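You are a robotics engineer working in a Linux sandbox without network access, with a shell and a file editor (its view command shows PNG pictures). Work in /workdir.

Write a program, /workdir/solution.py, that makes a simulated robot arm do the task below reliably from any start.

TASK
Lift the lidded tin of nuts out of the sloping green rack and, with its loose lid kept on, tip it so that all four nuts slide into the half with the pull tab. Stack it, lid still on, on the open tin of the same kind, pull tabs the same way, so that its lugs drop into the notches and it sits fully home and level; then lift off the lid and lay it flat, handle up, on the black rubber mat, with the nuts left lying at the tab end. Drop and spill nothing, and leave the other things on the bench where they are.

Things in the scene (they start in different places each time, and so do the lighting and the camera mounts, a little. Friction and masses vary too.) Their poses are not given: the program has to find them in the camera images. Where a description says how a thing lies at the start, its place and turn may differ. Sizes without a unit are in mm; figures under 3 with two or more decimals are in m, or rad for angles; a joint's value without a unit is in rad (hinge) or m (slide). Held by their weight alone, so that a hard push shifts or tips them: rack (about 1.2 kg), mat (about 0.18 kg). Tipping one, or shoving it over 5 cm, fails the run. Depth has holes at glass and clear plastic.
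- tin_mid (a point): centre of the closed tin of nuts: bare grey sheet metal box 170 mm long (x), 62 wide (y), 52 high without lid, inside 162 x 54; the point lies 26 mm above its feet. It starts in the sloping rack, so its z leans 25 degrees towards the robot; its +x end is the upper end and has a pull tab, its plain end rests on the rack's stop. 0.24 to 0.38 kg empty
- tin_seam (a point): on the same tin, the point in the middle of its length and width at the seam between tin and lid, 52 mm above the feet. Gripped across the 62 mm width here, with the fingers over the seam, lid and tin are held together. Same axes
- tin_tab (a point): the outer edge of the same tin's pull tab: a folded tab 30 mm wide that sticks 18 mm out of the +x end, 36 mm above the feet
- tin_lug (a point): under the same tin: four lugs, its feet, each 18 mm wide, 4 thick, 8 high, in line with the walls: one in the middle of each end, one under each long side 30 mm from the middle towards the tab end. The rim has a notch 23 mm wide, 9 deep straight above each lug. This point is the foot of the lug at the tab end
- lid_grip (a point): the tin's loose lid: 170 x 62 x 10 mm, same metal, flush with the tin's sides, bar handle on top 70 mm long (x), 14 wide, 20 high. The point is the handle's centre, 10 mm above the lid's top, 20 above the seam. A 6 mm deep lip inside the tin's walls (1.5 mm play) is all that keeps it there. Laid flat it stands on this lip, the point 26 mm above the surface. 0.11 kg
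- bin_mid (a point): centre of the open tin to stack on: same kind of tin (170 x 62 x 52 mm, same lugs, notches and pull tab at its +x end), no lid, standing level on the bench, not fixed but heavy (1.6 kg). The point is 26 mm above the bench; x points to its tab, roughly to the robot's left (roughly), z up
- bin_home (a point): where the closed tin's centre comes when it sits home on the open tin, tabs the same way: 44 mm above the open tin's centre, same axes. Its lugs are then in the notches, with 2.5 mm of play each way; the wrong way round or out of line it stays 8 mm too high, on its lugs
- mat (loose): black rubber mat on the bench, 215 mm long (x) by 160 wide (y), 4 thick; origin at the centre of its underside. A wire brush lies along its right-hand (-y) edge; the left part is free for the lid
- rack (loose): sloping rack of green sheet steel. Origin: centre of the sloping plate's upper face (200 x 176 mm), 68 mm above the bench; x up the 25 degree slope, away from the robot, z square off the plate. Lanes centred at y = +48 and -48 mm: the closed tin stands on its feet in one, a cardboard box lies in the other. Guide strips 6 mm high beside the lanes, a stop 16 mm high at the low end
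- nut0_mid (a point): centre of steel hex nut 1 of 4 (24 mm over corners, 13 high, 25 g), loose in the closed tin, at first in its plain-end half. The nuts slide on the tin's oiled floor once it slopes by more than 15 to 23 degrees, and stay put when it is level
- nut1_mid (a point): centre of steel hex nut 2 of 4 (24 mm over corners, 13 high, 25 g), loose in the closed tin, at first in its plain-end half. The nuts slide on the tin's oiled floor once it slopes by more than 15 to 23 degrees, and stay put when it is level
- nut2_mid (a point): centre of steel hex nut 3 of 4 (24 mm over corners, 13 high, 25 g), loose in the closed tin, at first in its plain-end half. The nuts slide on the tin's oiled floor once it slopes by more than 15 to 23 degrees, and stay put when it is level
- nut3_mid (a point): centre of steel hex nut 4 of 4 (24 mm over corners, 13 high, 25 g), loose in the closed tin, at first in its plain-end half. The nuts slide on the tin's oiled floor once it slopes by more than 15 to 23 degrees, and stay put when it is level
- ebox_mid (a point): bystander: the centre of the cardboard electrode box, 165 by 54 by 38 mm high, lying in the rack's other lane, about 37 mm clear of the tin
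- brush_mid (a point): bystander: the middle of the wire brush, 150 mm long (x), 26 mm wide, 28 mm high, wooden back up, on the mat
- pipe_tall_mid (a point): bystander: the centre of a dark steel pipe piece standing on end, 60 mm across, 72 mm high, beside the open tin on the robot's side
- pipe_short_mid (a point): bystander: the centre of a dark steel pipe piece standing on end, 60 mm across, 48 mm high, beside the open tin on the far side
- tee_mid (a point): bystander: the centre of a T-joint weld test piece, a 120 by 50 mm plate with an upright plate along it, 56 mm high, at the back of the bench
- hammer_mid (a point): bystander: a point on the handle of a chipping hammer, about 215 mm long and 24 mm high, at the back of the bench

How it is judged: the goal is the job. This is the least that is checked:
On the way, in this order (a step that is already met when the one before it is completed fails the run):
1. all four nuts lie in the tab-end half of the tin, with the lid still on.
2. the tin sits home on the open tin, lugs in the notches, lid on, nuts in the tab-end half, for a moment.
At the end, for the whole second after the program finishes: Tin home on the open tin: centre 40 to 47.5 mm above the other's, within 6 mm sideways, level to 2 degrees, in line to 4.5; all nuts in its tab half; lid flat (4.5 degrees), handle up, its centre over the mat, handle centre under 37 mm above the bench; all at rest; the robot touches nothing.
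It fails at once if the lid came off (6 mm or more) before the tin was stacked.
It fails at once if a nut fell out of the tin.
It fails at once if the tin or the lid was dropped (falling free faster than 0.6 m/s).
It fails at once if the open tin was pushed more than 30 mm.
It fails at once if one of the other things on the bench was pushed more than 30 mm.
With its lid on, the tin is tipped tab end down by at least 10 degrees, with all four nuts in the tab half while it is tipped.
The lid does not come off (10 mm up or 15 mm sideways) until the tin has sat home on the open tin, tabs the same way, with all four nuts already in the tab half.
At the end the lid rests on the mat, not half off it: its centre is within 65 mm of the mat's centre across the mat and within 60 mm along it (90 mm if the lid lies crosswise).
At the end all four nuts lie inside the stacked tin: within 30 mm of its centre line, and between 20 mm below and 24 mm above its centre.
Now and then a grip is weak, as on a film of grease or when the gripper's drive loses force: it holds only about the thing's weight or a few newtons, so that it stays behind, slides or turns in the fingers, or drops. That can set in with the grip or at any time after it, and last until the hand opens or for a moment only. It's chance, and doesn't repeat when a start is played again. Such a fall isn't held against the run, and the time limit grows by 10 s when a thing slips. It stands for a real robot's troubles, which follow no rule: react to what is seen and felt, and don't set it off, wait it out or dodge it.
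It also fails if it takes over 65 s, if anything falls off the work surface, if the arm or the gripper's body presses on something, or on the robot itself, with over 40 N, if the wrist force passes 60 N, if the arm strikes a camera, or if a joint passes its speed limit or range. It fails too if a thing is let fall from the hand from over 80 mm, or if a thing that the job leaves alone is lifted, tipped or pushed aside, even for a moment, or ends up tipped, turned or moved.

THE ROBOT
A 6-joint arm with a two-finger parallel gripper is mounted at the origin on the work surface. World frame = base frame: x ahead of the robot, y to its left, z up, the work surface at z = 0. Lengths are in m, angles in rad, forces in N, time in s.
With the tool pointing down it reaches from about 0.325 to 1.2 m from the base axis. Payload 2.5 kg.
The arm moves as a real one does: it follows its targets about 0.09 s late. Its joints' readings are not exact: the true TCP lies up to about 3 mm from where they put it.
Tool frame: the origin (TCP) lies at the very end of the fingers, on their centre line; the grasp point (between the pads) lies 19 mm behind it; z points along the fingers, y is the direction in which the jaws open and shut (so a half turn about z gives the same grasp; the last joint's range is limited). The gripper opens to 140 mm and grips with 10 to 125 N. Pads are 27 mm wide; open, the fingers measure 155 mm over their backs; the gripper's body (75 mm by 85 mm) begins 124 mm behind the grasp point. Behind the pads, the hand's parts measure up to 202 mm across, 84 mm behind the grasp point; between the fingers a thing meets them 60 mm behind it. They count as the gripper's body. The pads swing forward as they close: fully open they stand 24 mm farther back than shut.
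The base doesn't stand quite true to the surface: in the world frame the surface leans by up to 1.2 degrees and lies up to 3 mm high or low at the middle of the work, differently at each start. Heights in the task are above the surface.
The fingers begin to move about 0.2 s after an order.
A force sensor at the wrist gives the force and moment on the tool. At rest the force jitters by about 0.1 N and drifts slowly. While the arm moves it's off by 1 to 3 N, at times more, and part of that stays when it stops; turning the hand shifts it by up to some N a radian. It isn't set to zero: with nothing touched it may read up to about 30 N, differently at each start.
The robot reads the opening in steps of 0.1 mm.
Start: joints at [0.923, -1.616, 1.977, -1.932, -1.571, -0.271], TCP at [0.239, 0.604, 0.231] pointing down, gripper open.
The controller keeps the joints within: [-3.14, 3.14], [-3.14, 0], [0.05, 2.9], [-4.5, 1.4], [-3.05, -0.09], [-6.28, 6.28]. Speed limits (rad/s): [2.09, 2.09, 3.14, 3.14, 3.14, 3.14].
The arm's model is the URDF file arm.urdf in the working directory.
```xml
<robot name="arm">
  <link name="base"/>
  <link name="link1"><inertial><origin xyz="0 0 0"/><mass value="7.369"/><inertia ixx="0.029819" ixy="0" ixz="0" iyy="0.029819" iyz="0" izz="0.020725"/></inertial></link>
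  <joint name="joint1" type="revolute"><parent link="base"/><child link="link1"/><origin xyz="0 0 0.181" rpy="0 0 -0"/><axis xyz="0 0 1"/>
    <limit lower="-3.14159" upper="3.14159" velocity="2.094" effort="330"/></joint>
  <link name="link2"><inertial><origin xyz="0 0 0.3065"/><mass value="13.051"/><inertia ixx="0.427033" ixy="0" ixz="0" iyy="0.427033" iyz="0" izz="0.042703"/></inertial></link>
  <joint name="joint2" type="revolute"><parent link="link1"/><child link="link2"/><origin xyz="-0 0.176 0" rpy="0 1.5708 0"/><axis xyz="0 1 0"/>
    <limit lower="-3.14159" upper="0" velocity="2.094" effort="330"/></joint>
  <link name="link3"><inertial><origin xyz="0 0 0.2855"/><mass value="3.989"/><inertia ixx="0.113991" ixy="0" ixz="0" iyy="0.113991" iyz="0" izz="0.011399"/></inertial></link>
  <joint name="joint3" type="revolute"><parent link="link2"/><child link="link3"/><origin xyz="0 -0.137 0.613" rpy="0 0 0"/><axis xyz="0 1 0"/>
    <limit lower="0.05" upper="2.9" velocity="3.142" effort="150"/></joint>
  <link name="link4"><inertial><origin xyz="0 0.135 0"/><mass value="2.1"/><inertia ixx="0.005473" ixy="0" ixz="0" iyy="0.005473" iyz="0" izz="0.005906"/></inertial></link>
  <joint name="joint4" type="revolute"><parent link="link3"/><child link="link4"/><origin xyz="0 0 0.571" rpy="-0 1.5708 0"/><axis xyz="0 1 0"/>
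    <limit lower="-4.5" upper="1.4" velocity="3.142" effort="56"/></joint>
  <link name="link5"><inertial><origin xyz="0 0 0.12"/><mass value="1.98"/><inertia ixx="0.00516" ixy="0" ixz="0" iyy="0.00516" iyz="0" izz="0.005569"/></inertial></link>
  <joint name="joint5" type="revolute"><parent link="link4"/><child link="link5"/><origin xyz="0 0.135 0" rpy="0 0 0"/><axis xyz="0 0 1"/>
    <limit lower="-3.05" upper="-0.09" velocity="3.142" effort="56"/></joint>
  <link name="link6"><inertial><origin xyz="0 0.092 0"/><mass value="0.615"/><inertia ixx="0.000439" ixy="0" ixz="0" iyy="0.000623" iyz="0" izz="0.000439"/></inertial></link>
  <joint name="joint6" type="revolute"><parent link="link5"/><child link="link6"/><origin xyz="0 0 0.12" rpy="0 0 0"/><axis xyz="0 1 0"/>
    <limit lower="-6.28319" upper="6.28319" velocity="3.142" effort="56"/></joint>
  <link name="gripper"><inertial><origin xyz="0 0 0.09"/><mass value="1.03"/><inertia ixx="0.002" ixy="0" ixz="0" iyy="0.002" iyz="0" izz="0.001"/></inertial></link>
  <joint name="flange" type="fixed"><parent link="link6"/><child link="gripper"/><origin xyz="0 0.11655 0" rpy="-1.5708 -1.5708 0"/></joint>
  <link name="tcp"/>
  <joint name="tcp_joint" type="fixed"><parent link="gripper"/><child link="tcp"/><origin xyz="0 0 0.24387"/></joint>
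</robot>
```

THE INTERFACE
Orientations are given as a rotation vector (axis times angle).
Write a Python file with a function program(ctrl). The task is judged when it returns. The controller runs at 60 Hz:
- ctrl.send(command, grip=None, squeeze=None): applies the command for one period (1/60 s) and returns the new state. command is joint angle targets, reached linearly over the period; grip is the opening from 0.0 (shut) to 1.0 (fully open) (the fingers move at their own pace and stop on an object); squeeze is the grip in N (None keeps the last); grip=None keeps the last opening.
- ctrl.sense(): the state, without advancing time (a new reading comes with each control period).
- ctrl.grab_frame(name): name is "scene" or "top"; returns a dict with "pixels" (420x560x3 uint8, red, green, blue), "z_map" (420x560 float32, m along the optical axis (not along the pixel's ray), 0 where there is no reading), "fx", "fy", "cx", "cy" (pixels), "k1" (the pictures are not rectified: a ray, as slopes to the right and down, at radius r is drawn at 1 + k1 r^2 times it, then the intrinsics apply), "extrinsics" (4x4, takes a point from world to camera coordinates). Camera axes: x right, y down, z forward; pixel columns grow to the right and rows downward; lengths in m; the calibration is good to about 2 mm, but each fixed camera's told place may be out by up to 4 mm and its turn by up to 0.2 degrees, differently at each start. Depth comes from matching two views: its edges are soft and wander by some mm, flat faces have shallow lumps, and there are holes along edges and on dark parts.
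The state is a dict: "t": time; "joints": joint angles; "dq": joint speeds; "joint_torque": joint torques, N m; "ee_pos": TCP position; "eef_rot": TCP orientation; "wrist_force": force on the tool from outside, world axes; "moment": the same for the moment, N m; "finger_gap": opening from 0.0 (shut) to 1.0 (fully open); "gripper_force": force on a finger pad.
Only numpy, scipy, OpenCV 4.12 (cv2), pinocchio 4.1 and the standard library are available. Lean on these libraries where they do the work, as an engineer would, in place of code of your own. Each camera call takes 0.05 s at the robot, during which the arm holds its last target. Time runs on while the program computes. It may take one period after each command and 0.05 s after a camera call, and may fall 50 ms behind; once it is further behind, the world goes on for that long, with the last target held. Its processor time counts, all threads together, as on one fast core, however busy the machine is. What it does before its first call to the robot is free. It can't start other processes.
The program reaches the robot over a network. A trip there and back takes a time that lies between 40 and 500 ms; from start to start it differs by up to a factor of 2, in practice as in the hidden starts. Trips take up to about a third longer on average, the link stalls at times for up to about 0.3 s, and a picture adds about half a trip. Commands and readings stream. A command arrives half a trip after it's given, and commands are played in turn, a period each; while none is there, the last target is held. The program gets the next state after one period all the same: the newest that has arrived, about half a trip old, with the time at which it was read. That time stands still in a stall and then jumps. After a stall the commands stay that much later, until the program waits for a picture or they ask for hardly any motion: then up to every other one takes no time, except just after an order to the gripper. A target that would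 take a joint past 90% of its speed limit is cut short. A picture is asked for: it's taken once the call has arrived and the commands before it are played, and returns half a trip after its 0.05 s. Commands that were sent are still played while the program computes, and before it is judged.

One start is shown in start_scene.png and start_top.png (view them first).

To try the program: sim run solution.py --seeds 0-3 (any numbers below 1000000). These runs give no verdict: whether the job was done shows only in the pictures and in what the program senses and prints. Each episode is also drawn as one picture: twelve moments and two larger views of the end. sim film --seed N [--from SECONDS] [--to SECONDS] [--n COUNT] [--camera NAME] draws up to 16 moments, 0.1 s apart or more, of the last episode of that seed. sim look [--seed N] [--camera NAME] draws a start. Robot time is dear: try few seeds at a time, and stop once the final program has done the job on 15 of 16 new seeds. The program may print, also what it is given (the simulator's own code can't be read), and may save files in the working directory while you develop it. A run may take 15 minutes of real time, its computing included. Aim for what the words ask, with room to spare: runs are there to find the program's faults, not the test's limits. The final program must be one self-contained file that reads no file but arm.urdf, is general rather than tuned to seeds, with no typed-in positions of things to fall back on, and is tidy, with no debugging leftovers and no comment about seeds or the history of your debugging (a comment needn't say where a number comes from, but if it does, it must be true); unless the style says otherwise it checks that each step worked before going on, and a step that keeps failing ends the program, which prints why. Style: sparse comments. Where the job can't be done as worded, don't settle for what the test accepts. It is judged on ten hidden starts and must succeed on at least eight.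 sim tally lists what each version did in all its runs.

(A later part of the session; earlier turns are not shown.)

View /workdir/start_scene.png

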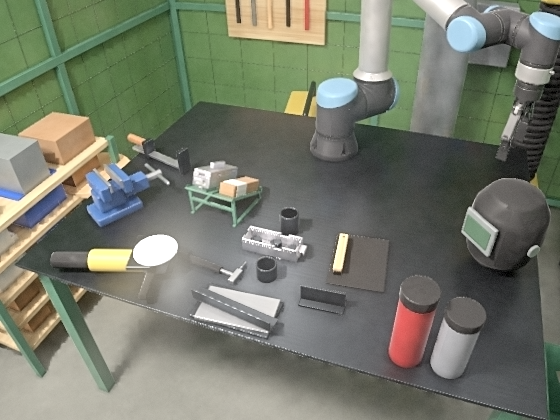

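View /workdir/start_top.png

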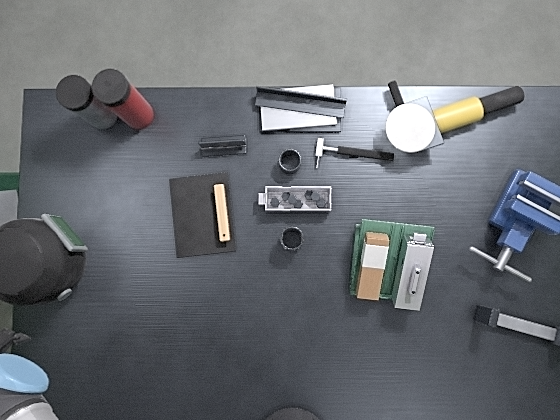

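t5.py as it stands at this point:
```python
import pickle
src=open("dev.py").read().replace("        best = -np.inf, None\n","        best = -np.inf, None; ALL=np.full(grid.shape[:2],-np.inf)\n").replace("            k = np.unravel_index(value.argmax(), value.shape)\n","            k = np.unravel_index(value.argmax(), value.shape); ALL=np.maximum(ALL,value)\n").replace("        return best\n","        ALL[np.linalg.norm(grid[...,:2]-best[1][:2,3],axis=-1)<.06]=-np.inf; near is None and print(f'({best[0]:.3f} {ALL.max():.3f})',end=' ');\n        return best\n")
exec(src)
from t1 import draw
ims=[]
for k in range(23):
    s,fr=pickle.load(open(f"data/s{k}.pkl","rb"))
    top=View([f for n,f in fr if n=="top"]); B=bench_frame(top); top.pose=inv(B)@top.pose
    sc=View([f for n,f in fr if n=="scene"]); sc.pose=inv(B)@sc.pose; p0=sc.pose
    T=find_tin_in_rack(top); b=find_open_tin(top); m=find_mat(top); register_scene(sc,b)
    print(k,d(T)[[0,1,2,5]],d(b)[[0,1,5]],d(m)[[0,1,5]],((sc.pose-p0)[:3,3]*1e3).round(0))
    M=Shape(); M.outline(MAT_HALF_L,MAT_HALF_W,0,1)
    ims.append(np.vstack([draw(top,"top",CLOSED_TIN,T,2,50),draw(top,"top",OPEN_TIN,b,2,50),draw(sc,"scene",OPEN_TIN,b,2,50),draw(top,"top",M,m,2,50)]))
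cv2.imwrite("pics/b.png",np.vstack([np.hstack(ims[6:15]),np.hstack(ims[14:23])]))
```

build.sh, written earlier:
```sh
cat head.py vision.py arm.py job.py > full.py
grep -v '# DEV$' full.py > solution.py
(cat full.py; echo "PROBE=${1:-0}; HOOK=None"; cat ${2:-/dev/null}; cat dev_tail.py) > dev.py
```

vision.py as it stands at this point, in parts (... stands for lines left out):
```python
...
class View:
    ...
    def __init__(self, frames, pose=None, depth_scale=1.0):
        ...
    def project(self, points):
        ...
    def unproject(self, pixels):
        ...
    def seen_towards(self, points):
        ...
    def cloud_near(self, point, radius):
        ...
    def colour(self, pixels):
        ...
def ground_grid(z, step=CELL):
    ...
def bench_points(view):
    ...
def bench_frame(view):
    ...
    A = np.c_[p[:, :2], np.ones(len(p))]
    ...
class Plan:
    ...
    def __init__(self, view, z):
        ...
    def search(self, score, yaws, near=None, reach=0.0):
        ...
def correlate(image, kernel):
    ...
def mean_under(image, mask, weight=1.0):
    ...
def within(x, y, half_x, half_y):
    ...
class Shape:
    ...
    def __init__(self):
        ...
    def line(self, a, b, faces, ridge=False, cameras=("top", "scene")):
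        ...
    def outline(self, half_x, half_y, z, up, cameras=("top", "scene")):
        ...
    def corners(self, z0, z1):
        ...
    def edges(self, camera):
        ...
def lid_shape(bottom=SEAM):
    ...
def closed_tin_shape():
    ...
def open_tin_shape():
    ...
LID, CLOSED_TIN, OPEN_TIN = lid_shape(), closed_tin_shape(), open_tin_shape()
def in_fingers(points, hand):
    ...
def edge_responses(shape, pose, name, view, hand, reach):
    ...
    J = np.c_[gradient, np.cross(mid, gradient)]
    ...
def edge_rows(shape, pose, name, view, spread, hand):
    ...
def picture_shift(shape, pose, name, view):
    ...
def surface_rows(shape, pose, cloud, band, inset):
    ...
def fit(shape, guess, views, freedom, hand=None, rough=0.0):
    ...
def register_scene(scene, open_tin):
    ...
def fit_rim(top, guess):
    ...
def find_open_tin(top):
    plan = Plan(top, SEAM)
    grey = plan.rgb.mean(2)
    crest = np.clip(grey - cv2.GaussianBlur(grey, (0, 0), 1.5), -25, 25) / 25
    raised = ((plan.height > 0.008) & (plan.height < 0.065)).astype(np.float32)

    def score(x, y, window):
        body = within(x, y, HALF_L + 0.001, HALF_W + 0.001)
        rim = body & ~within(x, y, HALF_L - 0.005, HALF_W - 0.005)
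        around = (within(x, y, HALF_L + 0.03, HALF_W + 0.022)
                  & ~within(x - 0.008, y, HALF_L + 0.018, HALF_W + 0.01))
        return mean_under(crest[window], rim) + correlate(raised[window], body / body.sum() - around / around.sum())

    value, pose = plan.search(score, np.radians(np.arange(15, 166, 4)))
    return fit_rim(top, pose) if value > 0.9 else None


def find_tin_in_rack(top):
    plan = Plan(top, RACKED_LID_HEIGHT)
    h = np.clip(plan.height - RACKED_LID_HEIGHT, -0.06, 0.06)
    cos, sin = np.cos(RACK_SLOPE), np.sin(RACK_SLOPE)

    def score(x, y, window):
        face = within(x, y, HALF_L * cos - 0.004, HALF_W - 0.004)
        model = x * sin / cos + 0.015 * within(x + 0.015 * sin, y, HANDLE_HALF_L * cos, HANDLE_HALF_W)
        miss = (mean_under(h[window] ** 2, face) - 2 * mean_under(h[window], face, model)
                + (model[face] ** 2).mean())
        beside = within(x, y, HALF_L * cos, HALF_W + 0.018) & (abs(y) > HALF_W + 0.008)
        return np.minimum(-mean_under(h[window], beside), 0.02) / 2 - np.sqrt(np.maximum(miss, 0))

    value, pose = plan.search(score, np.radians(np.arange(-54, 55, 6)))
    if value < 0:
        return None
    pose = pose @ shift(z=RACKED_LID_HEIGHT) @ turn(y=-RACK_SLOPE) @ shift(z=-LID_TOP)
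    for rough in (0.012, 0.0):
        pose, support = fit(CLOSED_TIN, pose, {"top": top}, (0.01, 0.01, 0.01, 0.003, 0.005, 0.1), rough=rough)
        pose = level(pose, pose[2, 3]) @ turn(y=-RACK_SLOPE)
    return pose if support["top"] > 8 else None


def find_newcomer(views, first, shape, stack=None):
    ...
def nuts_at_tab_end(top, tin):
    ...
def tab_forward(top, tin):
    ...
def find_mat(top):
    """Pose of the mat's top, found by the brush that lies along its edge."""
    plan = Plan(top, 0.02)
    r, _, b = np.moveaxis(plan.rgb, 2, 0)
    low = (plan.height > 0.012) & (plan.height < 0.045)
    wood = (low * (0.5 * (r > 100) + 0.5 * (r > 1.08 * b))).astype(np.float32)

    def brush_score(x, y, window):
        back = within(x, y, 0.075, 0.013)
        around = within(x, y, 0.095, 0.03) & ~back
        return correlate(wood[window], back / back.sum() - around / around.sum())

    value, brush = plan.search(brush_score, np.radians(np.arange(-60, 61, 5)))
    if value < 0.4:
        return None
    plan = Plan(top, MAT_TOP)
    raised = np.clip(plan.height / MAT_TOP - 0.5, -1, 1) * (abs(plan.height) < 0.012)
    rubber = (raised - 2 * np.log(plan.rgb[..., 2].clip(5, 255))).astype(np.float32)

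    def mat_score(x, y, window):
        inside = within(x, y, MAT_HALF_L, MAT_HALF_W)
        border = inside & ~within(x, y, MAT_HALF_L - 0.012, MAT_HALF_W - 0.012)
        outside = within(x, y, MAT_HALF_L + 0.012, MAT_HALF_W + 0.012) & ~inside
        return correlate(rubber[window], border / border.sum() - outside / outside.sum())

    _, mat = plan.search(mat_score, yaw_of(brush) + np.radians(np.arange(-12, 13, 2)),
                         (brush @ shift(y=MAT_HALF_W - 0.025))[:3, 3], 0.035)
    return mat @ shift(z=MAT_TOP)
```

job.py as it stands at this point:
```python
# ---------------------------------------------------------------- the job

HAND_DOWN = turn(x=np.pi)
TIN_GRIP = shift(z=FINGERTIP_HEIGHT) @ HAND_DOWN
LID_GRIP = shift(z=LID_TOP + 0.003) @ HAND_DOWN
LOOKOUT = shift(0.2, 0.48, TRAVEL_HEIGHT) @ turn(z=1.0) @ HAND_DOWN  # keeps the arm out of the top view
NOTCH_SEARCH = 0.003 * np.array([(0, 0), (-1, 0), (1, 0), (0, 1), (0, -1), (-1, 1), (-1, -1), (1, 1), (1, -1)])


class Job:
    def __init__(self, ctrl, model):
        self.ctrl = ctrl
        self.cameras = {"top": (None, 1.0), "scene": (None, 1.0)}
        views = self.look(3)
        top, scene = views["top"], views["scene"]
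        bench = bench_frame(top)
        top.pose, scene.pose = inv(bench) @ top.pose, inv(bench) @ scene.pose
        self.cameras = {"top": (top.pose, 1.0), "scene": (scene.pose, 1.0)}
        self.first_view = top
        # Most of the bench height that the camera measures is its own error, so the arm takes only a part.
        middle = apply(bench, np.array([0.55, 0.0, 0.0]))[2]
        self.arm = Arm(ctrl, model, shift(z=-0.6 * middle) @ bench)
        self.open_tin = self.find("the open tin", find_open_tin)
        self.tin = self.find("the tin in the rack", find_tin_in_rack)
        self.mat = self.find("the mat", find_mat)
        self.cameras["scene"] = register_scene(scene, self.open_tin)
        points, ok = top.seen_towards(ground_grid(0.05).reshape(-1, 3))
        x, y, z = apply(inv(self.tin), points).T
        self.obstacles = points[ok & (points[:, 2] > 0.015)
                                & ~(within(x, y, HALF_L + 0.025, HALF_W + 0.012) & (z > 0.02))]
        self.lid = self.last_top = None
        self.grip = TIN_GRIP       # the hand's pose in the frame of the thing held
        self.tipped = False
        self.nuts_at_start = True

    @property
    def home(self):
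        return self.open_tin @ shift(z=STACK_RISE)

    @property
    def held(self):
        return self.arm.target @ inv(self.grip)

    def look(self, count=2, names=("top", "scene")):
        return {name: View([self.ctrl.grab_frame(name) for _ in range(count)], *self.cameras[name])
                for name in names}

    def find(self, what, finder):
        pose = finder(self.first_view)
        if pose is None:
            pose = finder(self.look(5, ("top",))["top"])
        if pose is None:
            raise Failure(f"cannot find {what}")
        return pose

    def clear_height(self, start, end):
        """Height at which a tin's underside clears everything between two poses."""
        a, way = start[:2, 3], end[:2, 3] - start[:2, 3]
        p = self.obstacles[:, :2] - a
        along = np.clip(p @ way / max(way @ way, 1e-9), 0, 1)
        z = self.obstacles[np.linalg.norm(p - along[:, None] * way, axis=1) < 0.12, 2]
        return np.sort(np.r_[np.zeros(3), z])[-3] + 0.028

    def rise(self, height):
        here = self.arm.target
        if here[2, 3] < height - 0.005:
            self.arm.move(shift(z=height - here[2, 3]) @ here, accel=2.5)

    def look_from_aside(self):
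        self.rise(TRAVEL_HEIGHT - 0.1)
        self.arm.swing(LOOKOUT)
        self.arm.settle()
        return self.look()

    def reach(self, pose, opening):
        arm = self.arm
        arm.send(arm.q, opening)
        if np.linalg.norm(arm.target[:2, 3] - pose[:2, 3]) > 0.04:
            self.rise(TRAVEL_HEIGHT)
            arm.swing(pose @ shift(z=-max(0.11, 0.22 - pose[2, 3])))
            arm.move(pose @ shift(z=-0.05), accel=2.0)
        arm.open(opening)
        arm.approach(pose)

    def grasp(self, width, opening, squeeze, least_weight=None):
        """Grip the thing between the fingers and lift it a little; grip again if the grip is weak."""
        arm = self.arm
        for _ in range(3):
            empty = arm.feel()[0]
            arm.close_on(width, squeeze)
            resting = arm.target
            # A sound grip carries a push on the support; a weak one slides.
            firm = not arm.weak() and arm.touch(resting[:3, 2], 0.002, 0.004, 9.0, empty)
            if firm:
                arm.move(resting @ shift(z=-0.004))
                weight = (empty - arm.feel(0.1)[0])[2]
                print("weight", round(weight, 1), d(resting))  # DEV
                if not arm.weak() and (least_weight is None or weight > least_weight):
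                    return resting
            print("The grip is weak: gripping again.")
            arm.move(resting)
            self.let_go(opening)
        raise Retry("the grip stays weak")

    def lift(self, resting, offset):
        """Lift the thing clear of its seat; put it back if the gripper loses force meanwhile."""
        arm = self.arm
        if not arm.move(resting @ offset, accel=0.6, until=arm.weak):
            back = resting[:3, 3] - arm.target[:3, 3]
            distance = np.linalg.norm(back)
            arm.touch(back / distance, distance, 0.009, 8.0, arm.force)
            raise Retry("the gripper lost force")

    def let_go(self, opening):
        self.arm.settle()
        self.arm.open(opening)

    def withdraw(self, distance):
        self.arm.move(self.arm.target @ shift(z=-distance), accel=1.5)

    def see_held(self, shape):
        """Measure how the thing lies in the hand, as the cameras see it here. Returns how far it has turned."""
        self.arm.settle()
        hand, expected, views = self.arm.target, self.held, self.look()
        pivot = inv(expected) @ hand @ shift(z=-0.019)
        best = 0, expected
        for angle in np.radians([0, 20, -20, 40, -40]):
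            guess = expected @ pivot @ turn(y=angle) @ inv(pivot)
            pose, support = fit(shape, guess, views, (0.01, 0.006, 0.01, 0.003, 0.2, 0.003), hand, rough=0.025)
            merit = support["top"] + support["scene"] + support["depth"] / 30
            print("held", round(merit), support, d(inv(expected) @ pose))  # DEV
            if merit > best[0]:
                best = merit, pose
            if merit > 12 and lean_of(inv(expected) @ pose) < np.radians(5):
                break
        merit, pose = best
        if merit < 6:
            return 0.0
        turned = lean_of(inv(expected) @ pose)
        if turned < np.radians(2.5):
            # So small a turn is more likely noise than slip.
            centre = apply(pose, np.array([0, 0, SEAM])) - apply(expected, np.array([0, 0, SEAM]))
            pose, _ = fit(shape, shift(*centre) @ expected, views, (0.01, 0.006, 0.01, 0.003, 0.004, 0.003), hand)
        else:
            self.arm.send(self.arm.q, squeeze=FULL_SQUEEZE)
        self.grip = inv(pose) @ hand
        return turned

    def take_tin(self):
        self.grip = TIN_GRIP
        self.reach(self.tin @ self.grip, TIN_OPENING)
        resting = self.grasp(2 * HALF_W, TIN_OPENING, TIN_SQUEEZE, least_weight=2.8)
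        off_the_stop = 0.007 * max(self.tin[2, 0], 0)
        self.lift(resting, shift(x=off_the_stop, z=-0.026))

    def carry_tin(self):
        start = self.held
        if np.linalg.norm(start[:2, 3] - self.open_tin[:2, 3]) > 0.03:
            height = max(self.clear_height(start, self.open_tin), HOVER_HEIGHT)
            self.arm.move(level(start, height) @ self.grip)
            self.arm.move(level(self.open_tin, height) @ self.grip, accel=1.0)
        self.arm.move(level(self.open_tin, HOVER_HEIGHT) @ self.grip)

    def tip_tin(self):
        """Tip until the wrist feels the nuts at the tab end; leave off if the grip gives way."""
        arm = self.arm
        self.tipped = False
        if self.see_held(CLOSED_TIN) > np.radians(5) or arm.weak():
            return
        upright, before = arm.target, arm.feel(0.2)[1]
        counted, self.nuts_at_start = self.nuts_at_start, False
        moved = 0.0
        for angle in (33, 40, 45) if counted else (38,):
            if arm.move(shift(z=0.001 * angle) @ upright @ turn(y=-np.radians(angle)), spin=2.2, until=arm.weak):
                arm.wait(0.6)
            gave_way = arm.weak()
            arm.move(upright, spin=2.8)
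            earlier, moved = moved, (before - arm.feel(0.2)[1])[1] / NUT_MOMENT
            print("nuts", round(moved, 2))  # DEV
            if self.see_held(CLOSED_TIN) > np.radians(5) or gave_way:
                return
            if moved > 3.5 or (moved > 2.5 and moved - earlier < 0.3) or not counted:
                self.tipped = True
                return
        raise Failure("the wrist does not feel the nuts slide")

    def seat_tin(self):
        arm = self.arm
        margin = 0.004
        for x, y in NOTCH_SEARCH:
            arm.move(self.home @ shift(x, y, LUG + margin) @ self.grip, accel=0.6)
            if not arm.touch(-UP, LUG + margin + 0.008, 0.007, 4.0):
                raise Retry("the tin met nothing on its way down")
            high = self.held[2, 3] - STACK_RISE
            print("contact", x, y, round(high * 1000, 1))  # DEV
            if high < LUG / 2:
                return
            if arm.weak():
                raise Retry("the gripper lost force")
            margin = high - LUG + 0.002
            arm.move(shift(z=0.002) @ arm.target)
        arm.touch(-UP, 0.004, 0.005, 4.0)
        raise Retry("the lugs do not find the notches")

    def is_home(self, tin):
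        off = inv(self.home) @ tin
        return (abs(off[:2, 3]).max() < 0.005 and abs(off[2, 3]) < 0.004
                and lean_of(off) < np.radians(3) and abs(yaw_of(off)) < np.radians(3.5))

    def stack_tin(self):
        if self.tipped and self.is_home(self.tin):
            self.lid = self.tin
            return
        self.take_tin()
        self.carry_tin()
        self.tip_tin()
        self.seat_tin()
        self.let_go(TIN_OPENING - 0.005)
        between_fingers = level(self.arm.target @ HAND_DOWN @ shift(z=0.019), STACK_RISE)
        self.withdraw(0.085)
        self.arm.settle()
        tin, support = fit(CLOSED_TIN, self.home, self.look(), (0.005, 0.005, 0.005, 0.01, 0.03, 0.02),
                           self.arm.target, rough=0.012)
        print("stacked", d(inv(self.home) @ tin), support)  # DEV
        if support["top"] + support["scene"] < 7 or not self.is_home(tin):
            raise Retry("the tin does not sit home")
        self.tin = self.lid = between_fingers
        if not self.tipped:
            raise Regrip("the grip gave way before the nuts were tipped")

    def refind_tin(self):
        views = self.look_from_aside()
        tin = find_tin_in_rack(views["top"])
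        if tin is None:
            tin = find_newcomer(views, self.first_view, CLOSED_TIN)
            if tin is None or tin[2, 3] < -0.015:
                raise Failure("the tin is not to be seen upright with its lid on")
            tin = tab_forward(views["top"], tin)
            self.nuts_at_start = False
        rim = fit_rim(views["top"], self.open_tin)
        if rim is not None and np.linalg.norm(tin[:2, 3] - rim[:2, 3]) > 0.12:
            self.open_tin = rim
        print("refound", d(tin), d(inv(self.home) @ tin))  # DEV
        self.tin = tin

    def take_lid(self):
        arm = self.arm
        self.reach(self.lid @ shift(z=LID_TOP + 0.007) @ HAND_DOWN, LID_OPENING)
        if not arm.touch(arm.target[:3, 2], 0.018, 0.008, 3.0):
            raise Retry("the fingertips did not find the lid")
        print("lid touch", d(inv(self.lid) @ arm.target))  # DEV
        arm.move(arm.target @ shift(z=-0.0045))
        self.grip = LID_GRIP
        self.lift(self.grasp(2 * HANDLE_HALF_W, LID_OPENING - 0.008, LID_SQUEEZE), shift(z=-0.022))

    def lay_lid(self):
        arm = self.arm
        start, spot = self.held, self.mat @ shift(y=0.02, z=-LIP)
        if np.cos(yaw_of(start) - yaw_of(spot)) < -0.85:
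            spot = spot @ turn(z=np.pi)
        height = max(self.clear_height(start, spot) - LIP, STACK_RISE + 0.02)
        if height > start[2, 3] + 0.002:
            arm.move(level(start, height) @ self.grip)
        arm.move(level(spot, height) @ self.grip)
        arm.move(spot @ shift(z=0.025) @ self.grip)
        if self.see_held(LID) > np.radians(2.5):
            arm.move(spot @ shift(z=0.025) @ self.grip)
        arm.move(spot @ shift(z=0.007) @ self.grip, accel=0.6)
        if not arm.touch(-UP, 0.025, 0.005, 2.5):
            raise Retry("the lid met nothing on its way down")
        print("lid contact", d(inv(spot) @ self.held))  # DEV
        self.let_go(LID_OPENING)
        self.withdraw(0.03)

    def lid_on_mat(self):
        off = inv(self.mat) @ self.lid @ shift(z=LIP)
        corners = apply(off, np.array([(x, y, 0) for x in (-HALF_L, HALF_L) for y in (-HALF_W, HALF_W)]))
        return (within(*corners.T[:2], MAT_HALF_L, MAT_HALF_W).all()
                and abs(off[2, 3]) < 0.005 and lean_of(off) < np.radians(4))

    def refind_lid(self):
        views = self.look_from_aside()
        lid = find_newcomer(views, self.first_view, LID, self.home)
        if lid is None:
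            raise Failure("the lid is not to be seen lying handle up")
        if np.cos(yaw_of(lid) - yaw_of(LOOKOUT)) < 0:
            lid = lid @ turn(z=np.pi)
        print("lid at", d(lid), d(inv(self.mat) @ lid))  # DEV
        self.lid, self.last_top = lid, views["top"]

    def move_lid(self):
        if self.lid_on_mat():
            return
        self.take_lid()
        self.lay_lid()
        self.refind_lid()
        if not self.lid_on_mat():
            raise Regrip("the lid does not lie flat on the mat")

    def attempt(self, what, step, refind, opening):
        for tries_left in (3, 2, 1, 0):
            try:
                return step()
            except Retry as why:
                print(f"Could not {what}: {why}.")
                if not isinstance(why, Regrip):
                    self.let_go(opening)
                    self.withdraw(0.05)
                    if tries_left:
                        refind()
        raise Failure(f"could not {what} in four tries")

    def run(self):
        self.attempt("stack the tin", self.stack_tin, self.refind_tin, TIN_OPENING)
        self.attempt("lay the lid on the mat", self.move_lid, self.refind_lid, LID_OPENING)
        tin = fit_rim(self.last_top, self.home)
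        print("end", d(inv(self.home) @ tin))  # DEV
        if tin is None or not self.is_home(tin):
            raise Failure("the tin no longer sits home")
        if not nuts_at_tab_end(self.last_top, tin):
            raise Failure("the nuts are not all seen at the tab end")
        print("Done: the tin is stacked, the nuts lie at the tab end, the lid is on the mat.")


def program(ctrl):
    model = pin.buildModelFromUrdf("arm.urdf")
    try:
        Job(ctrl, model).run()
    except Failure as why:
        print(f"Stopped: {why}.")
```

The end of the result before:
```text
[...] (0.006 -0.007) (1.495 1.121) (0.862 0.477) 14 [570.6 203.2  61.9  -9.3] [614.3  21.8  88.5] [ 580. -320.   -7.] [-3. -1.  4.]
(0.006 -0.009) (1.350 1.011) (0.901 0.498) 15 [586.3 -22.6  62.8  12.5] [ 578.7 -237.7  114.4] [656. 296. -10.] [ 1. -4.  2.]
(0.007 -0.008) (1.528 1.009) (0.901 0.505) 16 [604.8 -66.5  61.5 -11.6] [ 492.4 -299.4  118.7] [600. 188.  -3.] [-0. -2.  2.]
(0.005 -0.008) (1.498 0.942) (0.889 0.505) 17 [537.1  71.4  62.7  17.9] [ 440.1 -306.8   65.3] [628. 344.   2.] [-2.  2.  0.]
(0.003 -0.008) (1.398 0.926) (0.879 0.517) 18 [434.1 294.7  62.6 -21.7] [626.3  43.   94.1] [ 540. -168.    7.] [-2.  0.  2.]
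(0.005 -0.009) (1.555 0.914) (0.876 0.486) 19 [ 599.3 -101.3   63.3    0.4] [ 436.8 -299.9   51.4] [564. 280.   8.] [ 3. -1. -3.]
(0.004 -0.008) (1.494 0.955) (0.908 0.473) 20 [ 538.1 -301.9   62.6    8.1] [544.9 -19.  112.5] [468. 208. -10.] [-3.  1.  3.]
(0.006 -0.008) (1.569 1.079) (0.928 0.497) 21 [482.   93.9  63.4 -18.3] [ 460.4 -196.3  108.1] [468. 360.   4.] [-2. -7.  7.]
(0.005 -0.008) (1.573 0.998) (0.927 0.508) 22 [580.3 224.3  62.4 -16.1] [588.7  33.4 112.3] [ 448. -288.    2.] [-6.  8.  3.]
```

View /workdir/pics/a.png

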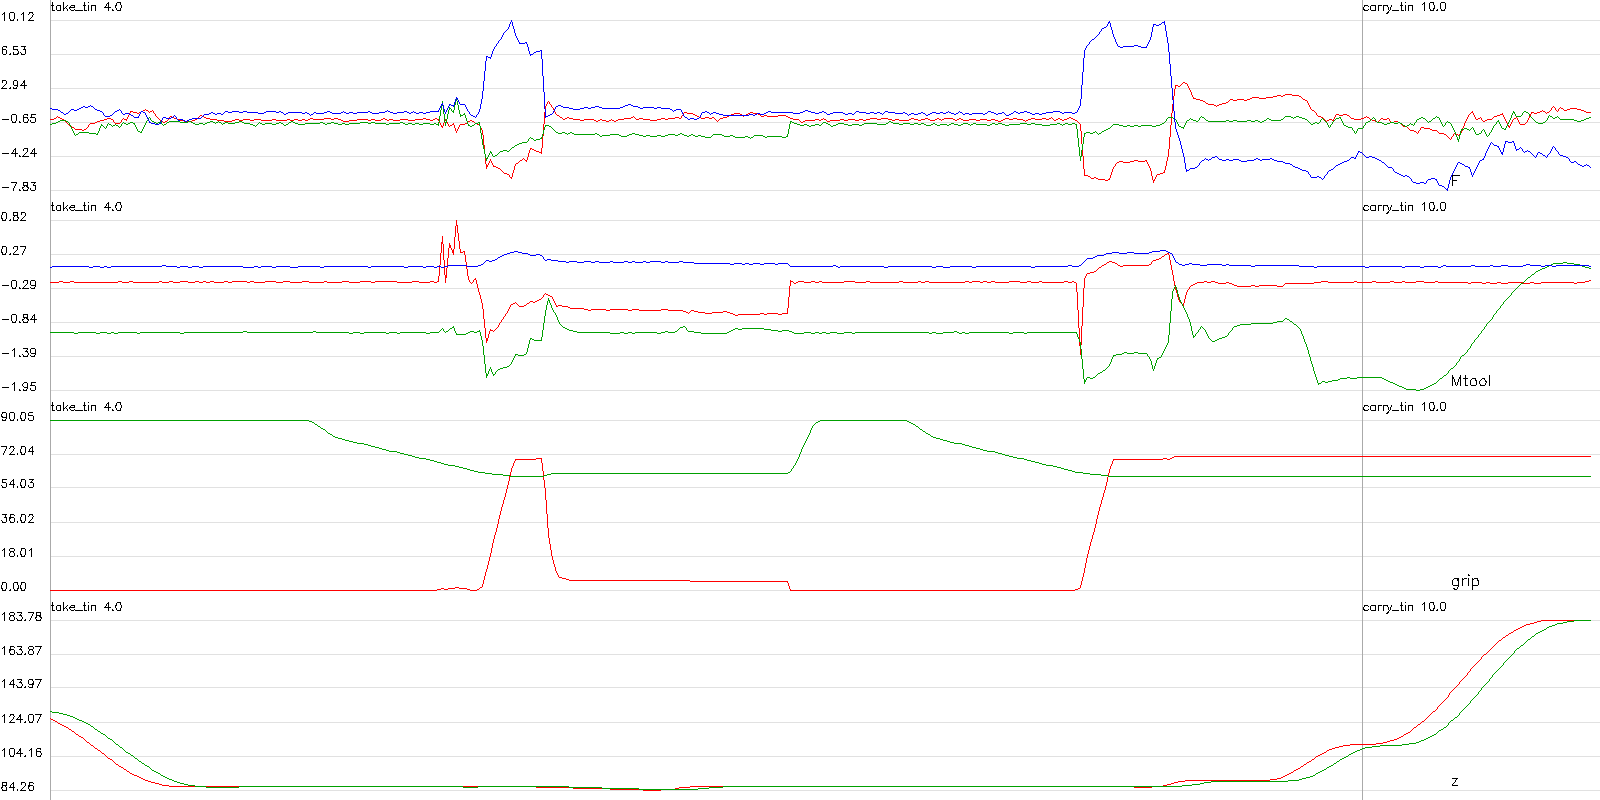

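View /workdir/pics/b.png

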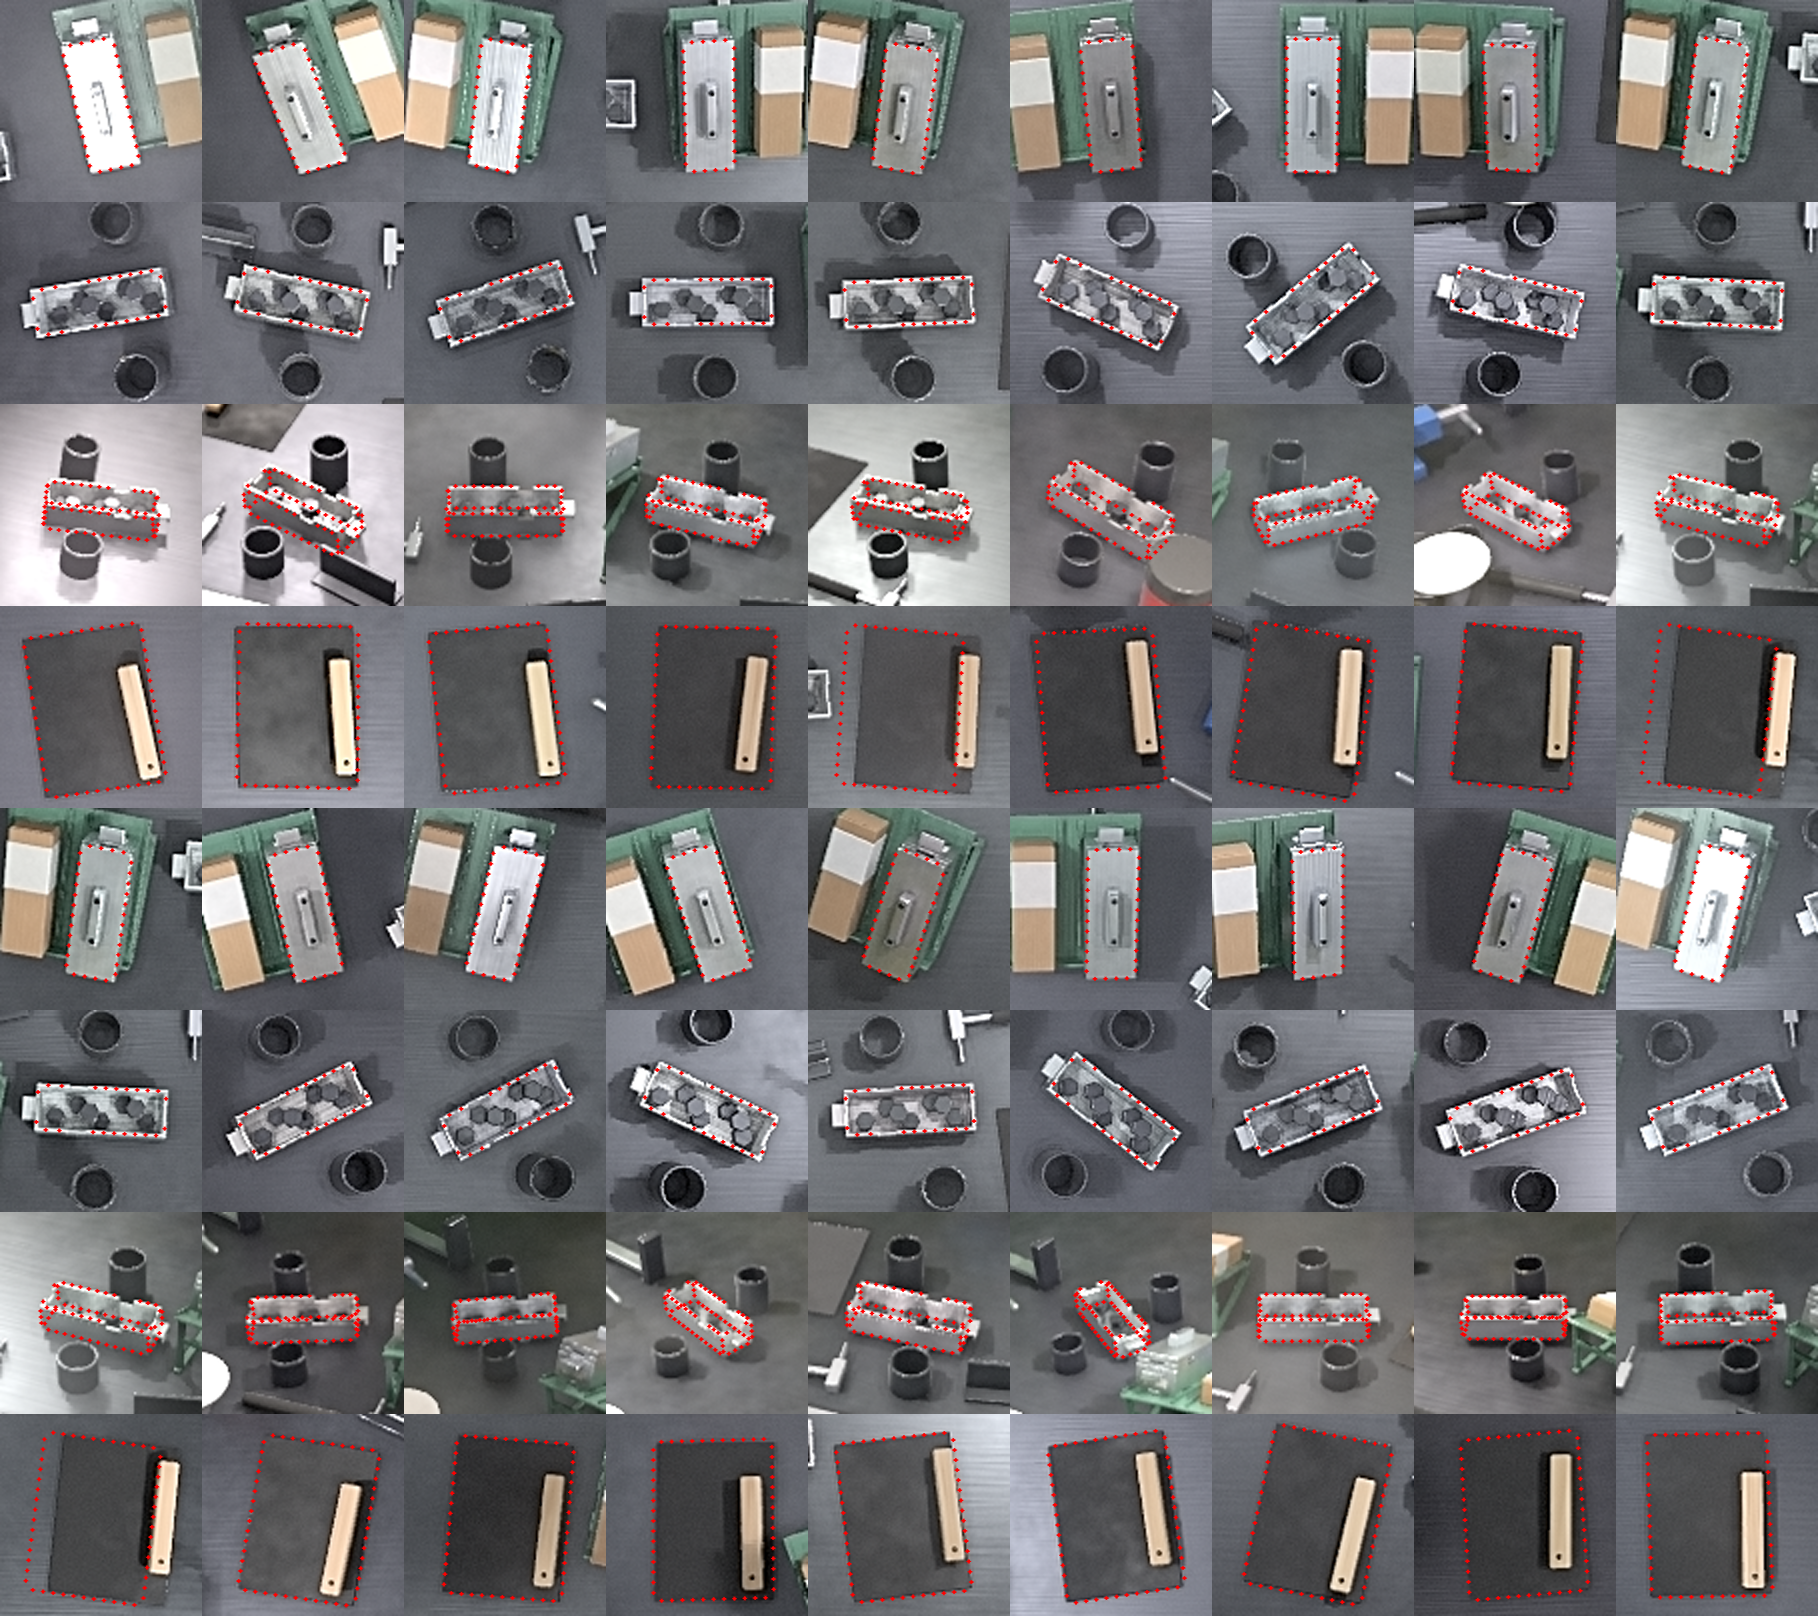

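```bash
cd /workdir; python - <<'E'
s=open("vision.py").read()
def rep(a,b):
    global s
    assert a in s,a
    s=s.replace(a,b)
rep('''    rubber = (raised - 2 * np.log(plan.rgb[..., 2].clip(5, 255))).astype(np.float32)
''','''    grey = np.log(plan.rgb[..., 2].clip(5, 255))
    x, y, _ = np.moveaxis(apply(inv(brush), plan.grid), 2, 0)
    unlike = abs(grey - np.median(grey[within(x, y - 0.07, 0.06, 0.035)]))
    rubber = np.where(within(x, y, 0.08, 0.02), 1, raised - 3 * np.minimum(unlike, 0.4)).astype(np.float32)
''')
rep("(brush @ shift(y=MAT_HALF_W - 0.025))[:3, 3], 0.035)","(brush @ shift(y=MAT_HALF_W - 0.025))[:3, 3], 0.03)")
rep("if value > 0.9 else","if value > 1.0 else")
rep("    if value < 0:\n","    if value < -0.002:\n")
rep("    if value < 0.4:\n","    if value < 0.6:\n")
open("vision.py","w").write(s)
s=open("job.py").read()
rep("lean_of(off) < np.radians(4))","lean_of(off) < np.radians(8))")
open("job.py","w").write(s)
E
sh build.sh; sed -i 's/^cv2.imwrite.*/cv2.imwrite("pics\/b.png",np.vstack([np.hstack([i[-202:] for i in (ims+ims[:1])[k:k+8]]) for k in (0,8,16)]))/' t5.py; python t5.py >/dev/null
cat > h.py <<'E'
def mk(tag,delay,kind):
    st={"on":False,"done":False,"t":0}
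    def hook(r,g,sq):
        t=r.sense()["t"]
        if not st["done"] and r.tag==tag and t-r.t0>delay: st.update(on=True,done=True,t=t); print("INJECT",kind,tag,round(t,1))
        if st["on"]:
            if kind=="weak":
                if g is not None and g>0.1: st["on"]=False
                else: sq=10.
            if kind=="drop":
                if t-st["t"]<.25: g=(.07 if "tin" in tag else .022)/.14
                else: g=0.; st["on"]=False
        return g,sq
    return hook
def both(*hs):
    def hook(r,g,sq):
        for h in hs: g,sq=h(r,g,sq)
        return g,sq
    return hook
E
mk(){ (cat h.py; echo "$2") > hh.py; sh build.sh 0 hh.py; cp dev.py $1.py; }
mk fa 'HOOK=both(mk("tip_tin",1.6,"weak"),mk("lay_lid",1.3,"drop"))'
mk fb 'HOOK=both(mk("seat_tin",-1,"drop"),mk("take_lid",4.4,"drop"))'
mk fc 'HOOK=None
_s=Job.seat_tin
def s2(self):
    self.grip=shift(-.004,.0)@self.grip; _s(self)
Job.seat_tin=s2'
sh build.sh
sim run fa.py --seeds 6; sim run fb.py --seeds 8; sim run fc.py --seeds 9
```

View /workdir/pics/b.png

```text
seed 6: ran (58.35 s, 1.2 s of it while the program computed)
  peaks (forces smoothed over 0.04 s; joint_speed as a share of its limit): {'wrist_N': 16.13, 'joint_speed': 0.7}
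  printed:
    weight 4.9 [ 538.6  118.7   85.1 -180.   -25.    11.9]
    held 50 {'depth': 746, 'top': 12.0, 'scene': 13.414831894388168} [ 3.5  3.1 -1.7  0.  -1.6 -0. ]
    INJECT weak tip_tin 12.3
    nuts 4.08
    held 51 {'depth': 750, 'top': 12.0, 'scene': 14.418446426546415} [ 3.1  0.1  2.9  0.  -2.7  0. ]
    contact 0.0 0.0 6.0
    contact -0.003 0.0 5.8
    contact 0.003 0.0 6.0
    contact 0.0 0.003 6.2
    contact 0.0 -0.003 6.0
    contact -0.003 0.003 6.1
    contact -0.003 -0.003 5.8
    contact 0.003 0.003 6.2
    contact 0.003 -0.003 6.1
    Could not stack the tin: the lugs do not find the notches.
    refound [448.7 325.6  43.8   1.    0.2 100.5] [ 1.6 -1.8 -0.2  1.   0.2  0.1]
    lid touch [ -0.    0.   66.4 180.   -0.    0. ]
    weight 1.3 [ 452.2  326.4  114.6 -179.     0.2  100.5]
    INJECT drop lay_lid 37.3
    Could not lay the lid on the mat: it slipped out of the fingers.
    lid at [ 523.5 -135.3  -46.1   -1.5   -0.    28.4] [ -7.4 135.5 -50.1  -1.5  -0.   19.4]
    lid touch [ -0.    0.   64.5 180.   -0.    0. ]
    weight 0.9 [ 522.4 -133.2   22.9  178.5   -0.    28.4]
    held 27 {'depth': 401, 'top': 10.0, 'scene': 4.0} [-1.2 -2.  -1.7  0.   2.5 -0. ]
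    lid contact [-0.   0.   5.9 -0.  -0.  -0. ]
    lid at [ 548.9 -249.7  -41.6   -0.3    0.3    8.3] [ -0.2  18.6 -45.6  -0.3   0.3  -0.7]
    end [ 1.2 -1.1  0.  -0.  -0.  -0.8]
    floor [12. 12. 12. 12. 12. 11. 11. 11. 12. 12. 11. 11. 11. 11. 11. 12. 16. 20. 22. 21. 21.]
    Done: the tin is stacked, the nuts lie at the tab end, the lid is on the mat.
    key 447_-267 [('take_tin', 1.5), ('carry_tin', 7.5), ('tip_tin', 10.8), ('seat_tin', 15.4), ('init', 26.8), ('look_from_aside', 27.7), ('take_lid', 30.0), ('lay_lid', 36.0), ('init', 38.0), ('look_from_aside', 39.1), ('take_lid', 41.6), ('lay_lid', 48.7), ('look_from_aside', 53.7)]
seed 6 drawn, picture: /workdir/pics/film_34_6.png
1 run
seed 8: ran (41.08 s, 1.13 s of it while the program computed)
  peaks (forces smoothed over 0.04 s; joint_speed as a share of its limit): {'wrist_N': 41.57, 'joint_speed': 0.7}
  printed:
    weight 4.3 [560.7 208.   84.7 180.  -25.   -9.3]
    held 59 {'depth': 884, 'top': 12.0, 'scene': 17.209296607710005} [-3.9  0.5 -0.2  0.   0.1  0. ]
    nuts 3.95
    held 59 {'depth': 859, 'top': 12.0, 'scene': 18.435097460088343} [-0.1  0.1 -0.2  0.   0.   0. ]
    INJECT drop seat_tin 15.0
    Could not stack the tin: the tin met nothing on its way down.
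    refound [615.6  25.5  46.3   0.4  -2.1  88.2] [ 3.7 -1.3  2.3  0.4 -2.1 -0.4]
    lid touch [ -0.    0.   62.2 180.   -0.    0. ]
    INJECT drop take_lid 27.7
    weight 1.0 [ 616.2   23.   113.  -179.6   -2.1   88.2]
    held 32 {'depth': 412, 'top': 11.0, 'scene': 7.0} [ 0.6 -1.5 -1.  -0.   0.8 -0. ]
    lid contact [-0.  0. -0. -0. -0.  0.]
    lid at [ 581.3 -328.4  -42.    -0.4   -0.    -5.4] [ -0.4  19.7 -46.   -0.4  -0.   -0.4]
    end [-0.2 -1.5 -0.  -0.  -0.   0.1]
    floor [12. 11. 12. 12. 12. 12. 12. 13. 13. 13. 12. 12. 12. 12. 12. 12. 16. 20. 20. 19. 19.]
    Done: the tin is stacked, the nuts lie at the tab end, the lid is on the mat.
    key 614_-347 [('take_tin', 1.5), ('carry_tin', 7.0), ('tip_tin', 10.3), ('seat_tin', 15.0), ('init', 19.7), ('look_from_aside', 20.6), ('take_lid', 23.3), ('lay_lid', 30.2), ('look_from_aside', 36.3)]
seed 8 drawn, picture: /workdir/pics/film_35_8.png
1 run
seed 9: ran (38.51 s, 0.92 s of it while the program computed)
  peaks (forces smoothed over 0.04 s; joint_speed as a share of its limit): {'wrist_N': 15.75, 'joint_speed': 0.69}
  printed:
    weight 4.8 [576.2 -25.5  85.3 180.  -25.   12.5]
    held 57 {'depth': 829, 'top': 5.0, 'scene': 24.61957730854861} [-1.8 -3.3 -0.7  0.  -0.3 -0. ]
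    nuts 3.91
    held 59 {'depth': 821, 'top': 5.0, 'scene': 26.787188714432705} [ 0.5  0.1  0.   0.  -0.3 -0. ]
    contact 0.0 0.0 -1.7
    stacked [-1.1  0.2 -0.7 -0.   0.4 -0.6] {'depth': 954, 'top': 8.0, 'scene': 12.36205325259054}
    lid touch [  0.    0.   60.9 180.    0.    0. ]
    weight 1.0 [ 576.  -239.6  109.4  180.     0.   114.4]
    held 28 {'depth': 424, 'top': 9.0, 'scene': 5.0} [-0.5 -2.2 -1.1  0.   1.4 -0. ]
    lid contact [-0.  -0.  -1.7  0.  -0.   0. ]
    lid at [659.  326.9 -42.1   2.    0.8 -10.2] [ -1.   23.1 -46.1   2.    0.8  -0.2]
    end [-2.3 -0.3 -0.   0.  -0.  -0.4]
    floor [11. 11. 11. 12. 12. 12. 12. 12. 12. 12. 11. 11. 12. 11. 11. 12. 15. 19. 21. 20. 19.]
    Done: the tin is stacked, the nuts lie at the tab end, the lid is on the mat.
    key 578_304 [('take_tin', 1.6), ('carry_tin', 8.1), ('tip_tin', 11.4), ('seat_tin', 16.4), ('init', 19.2), ('take_lid', 21.1), ('lay_lid', 26.6), ('look_from_aside', 34.7)]
seed 9 drawn, picture: /workdir/pics/film_36_9.png
1 run
```

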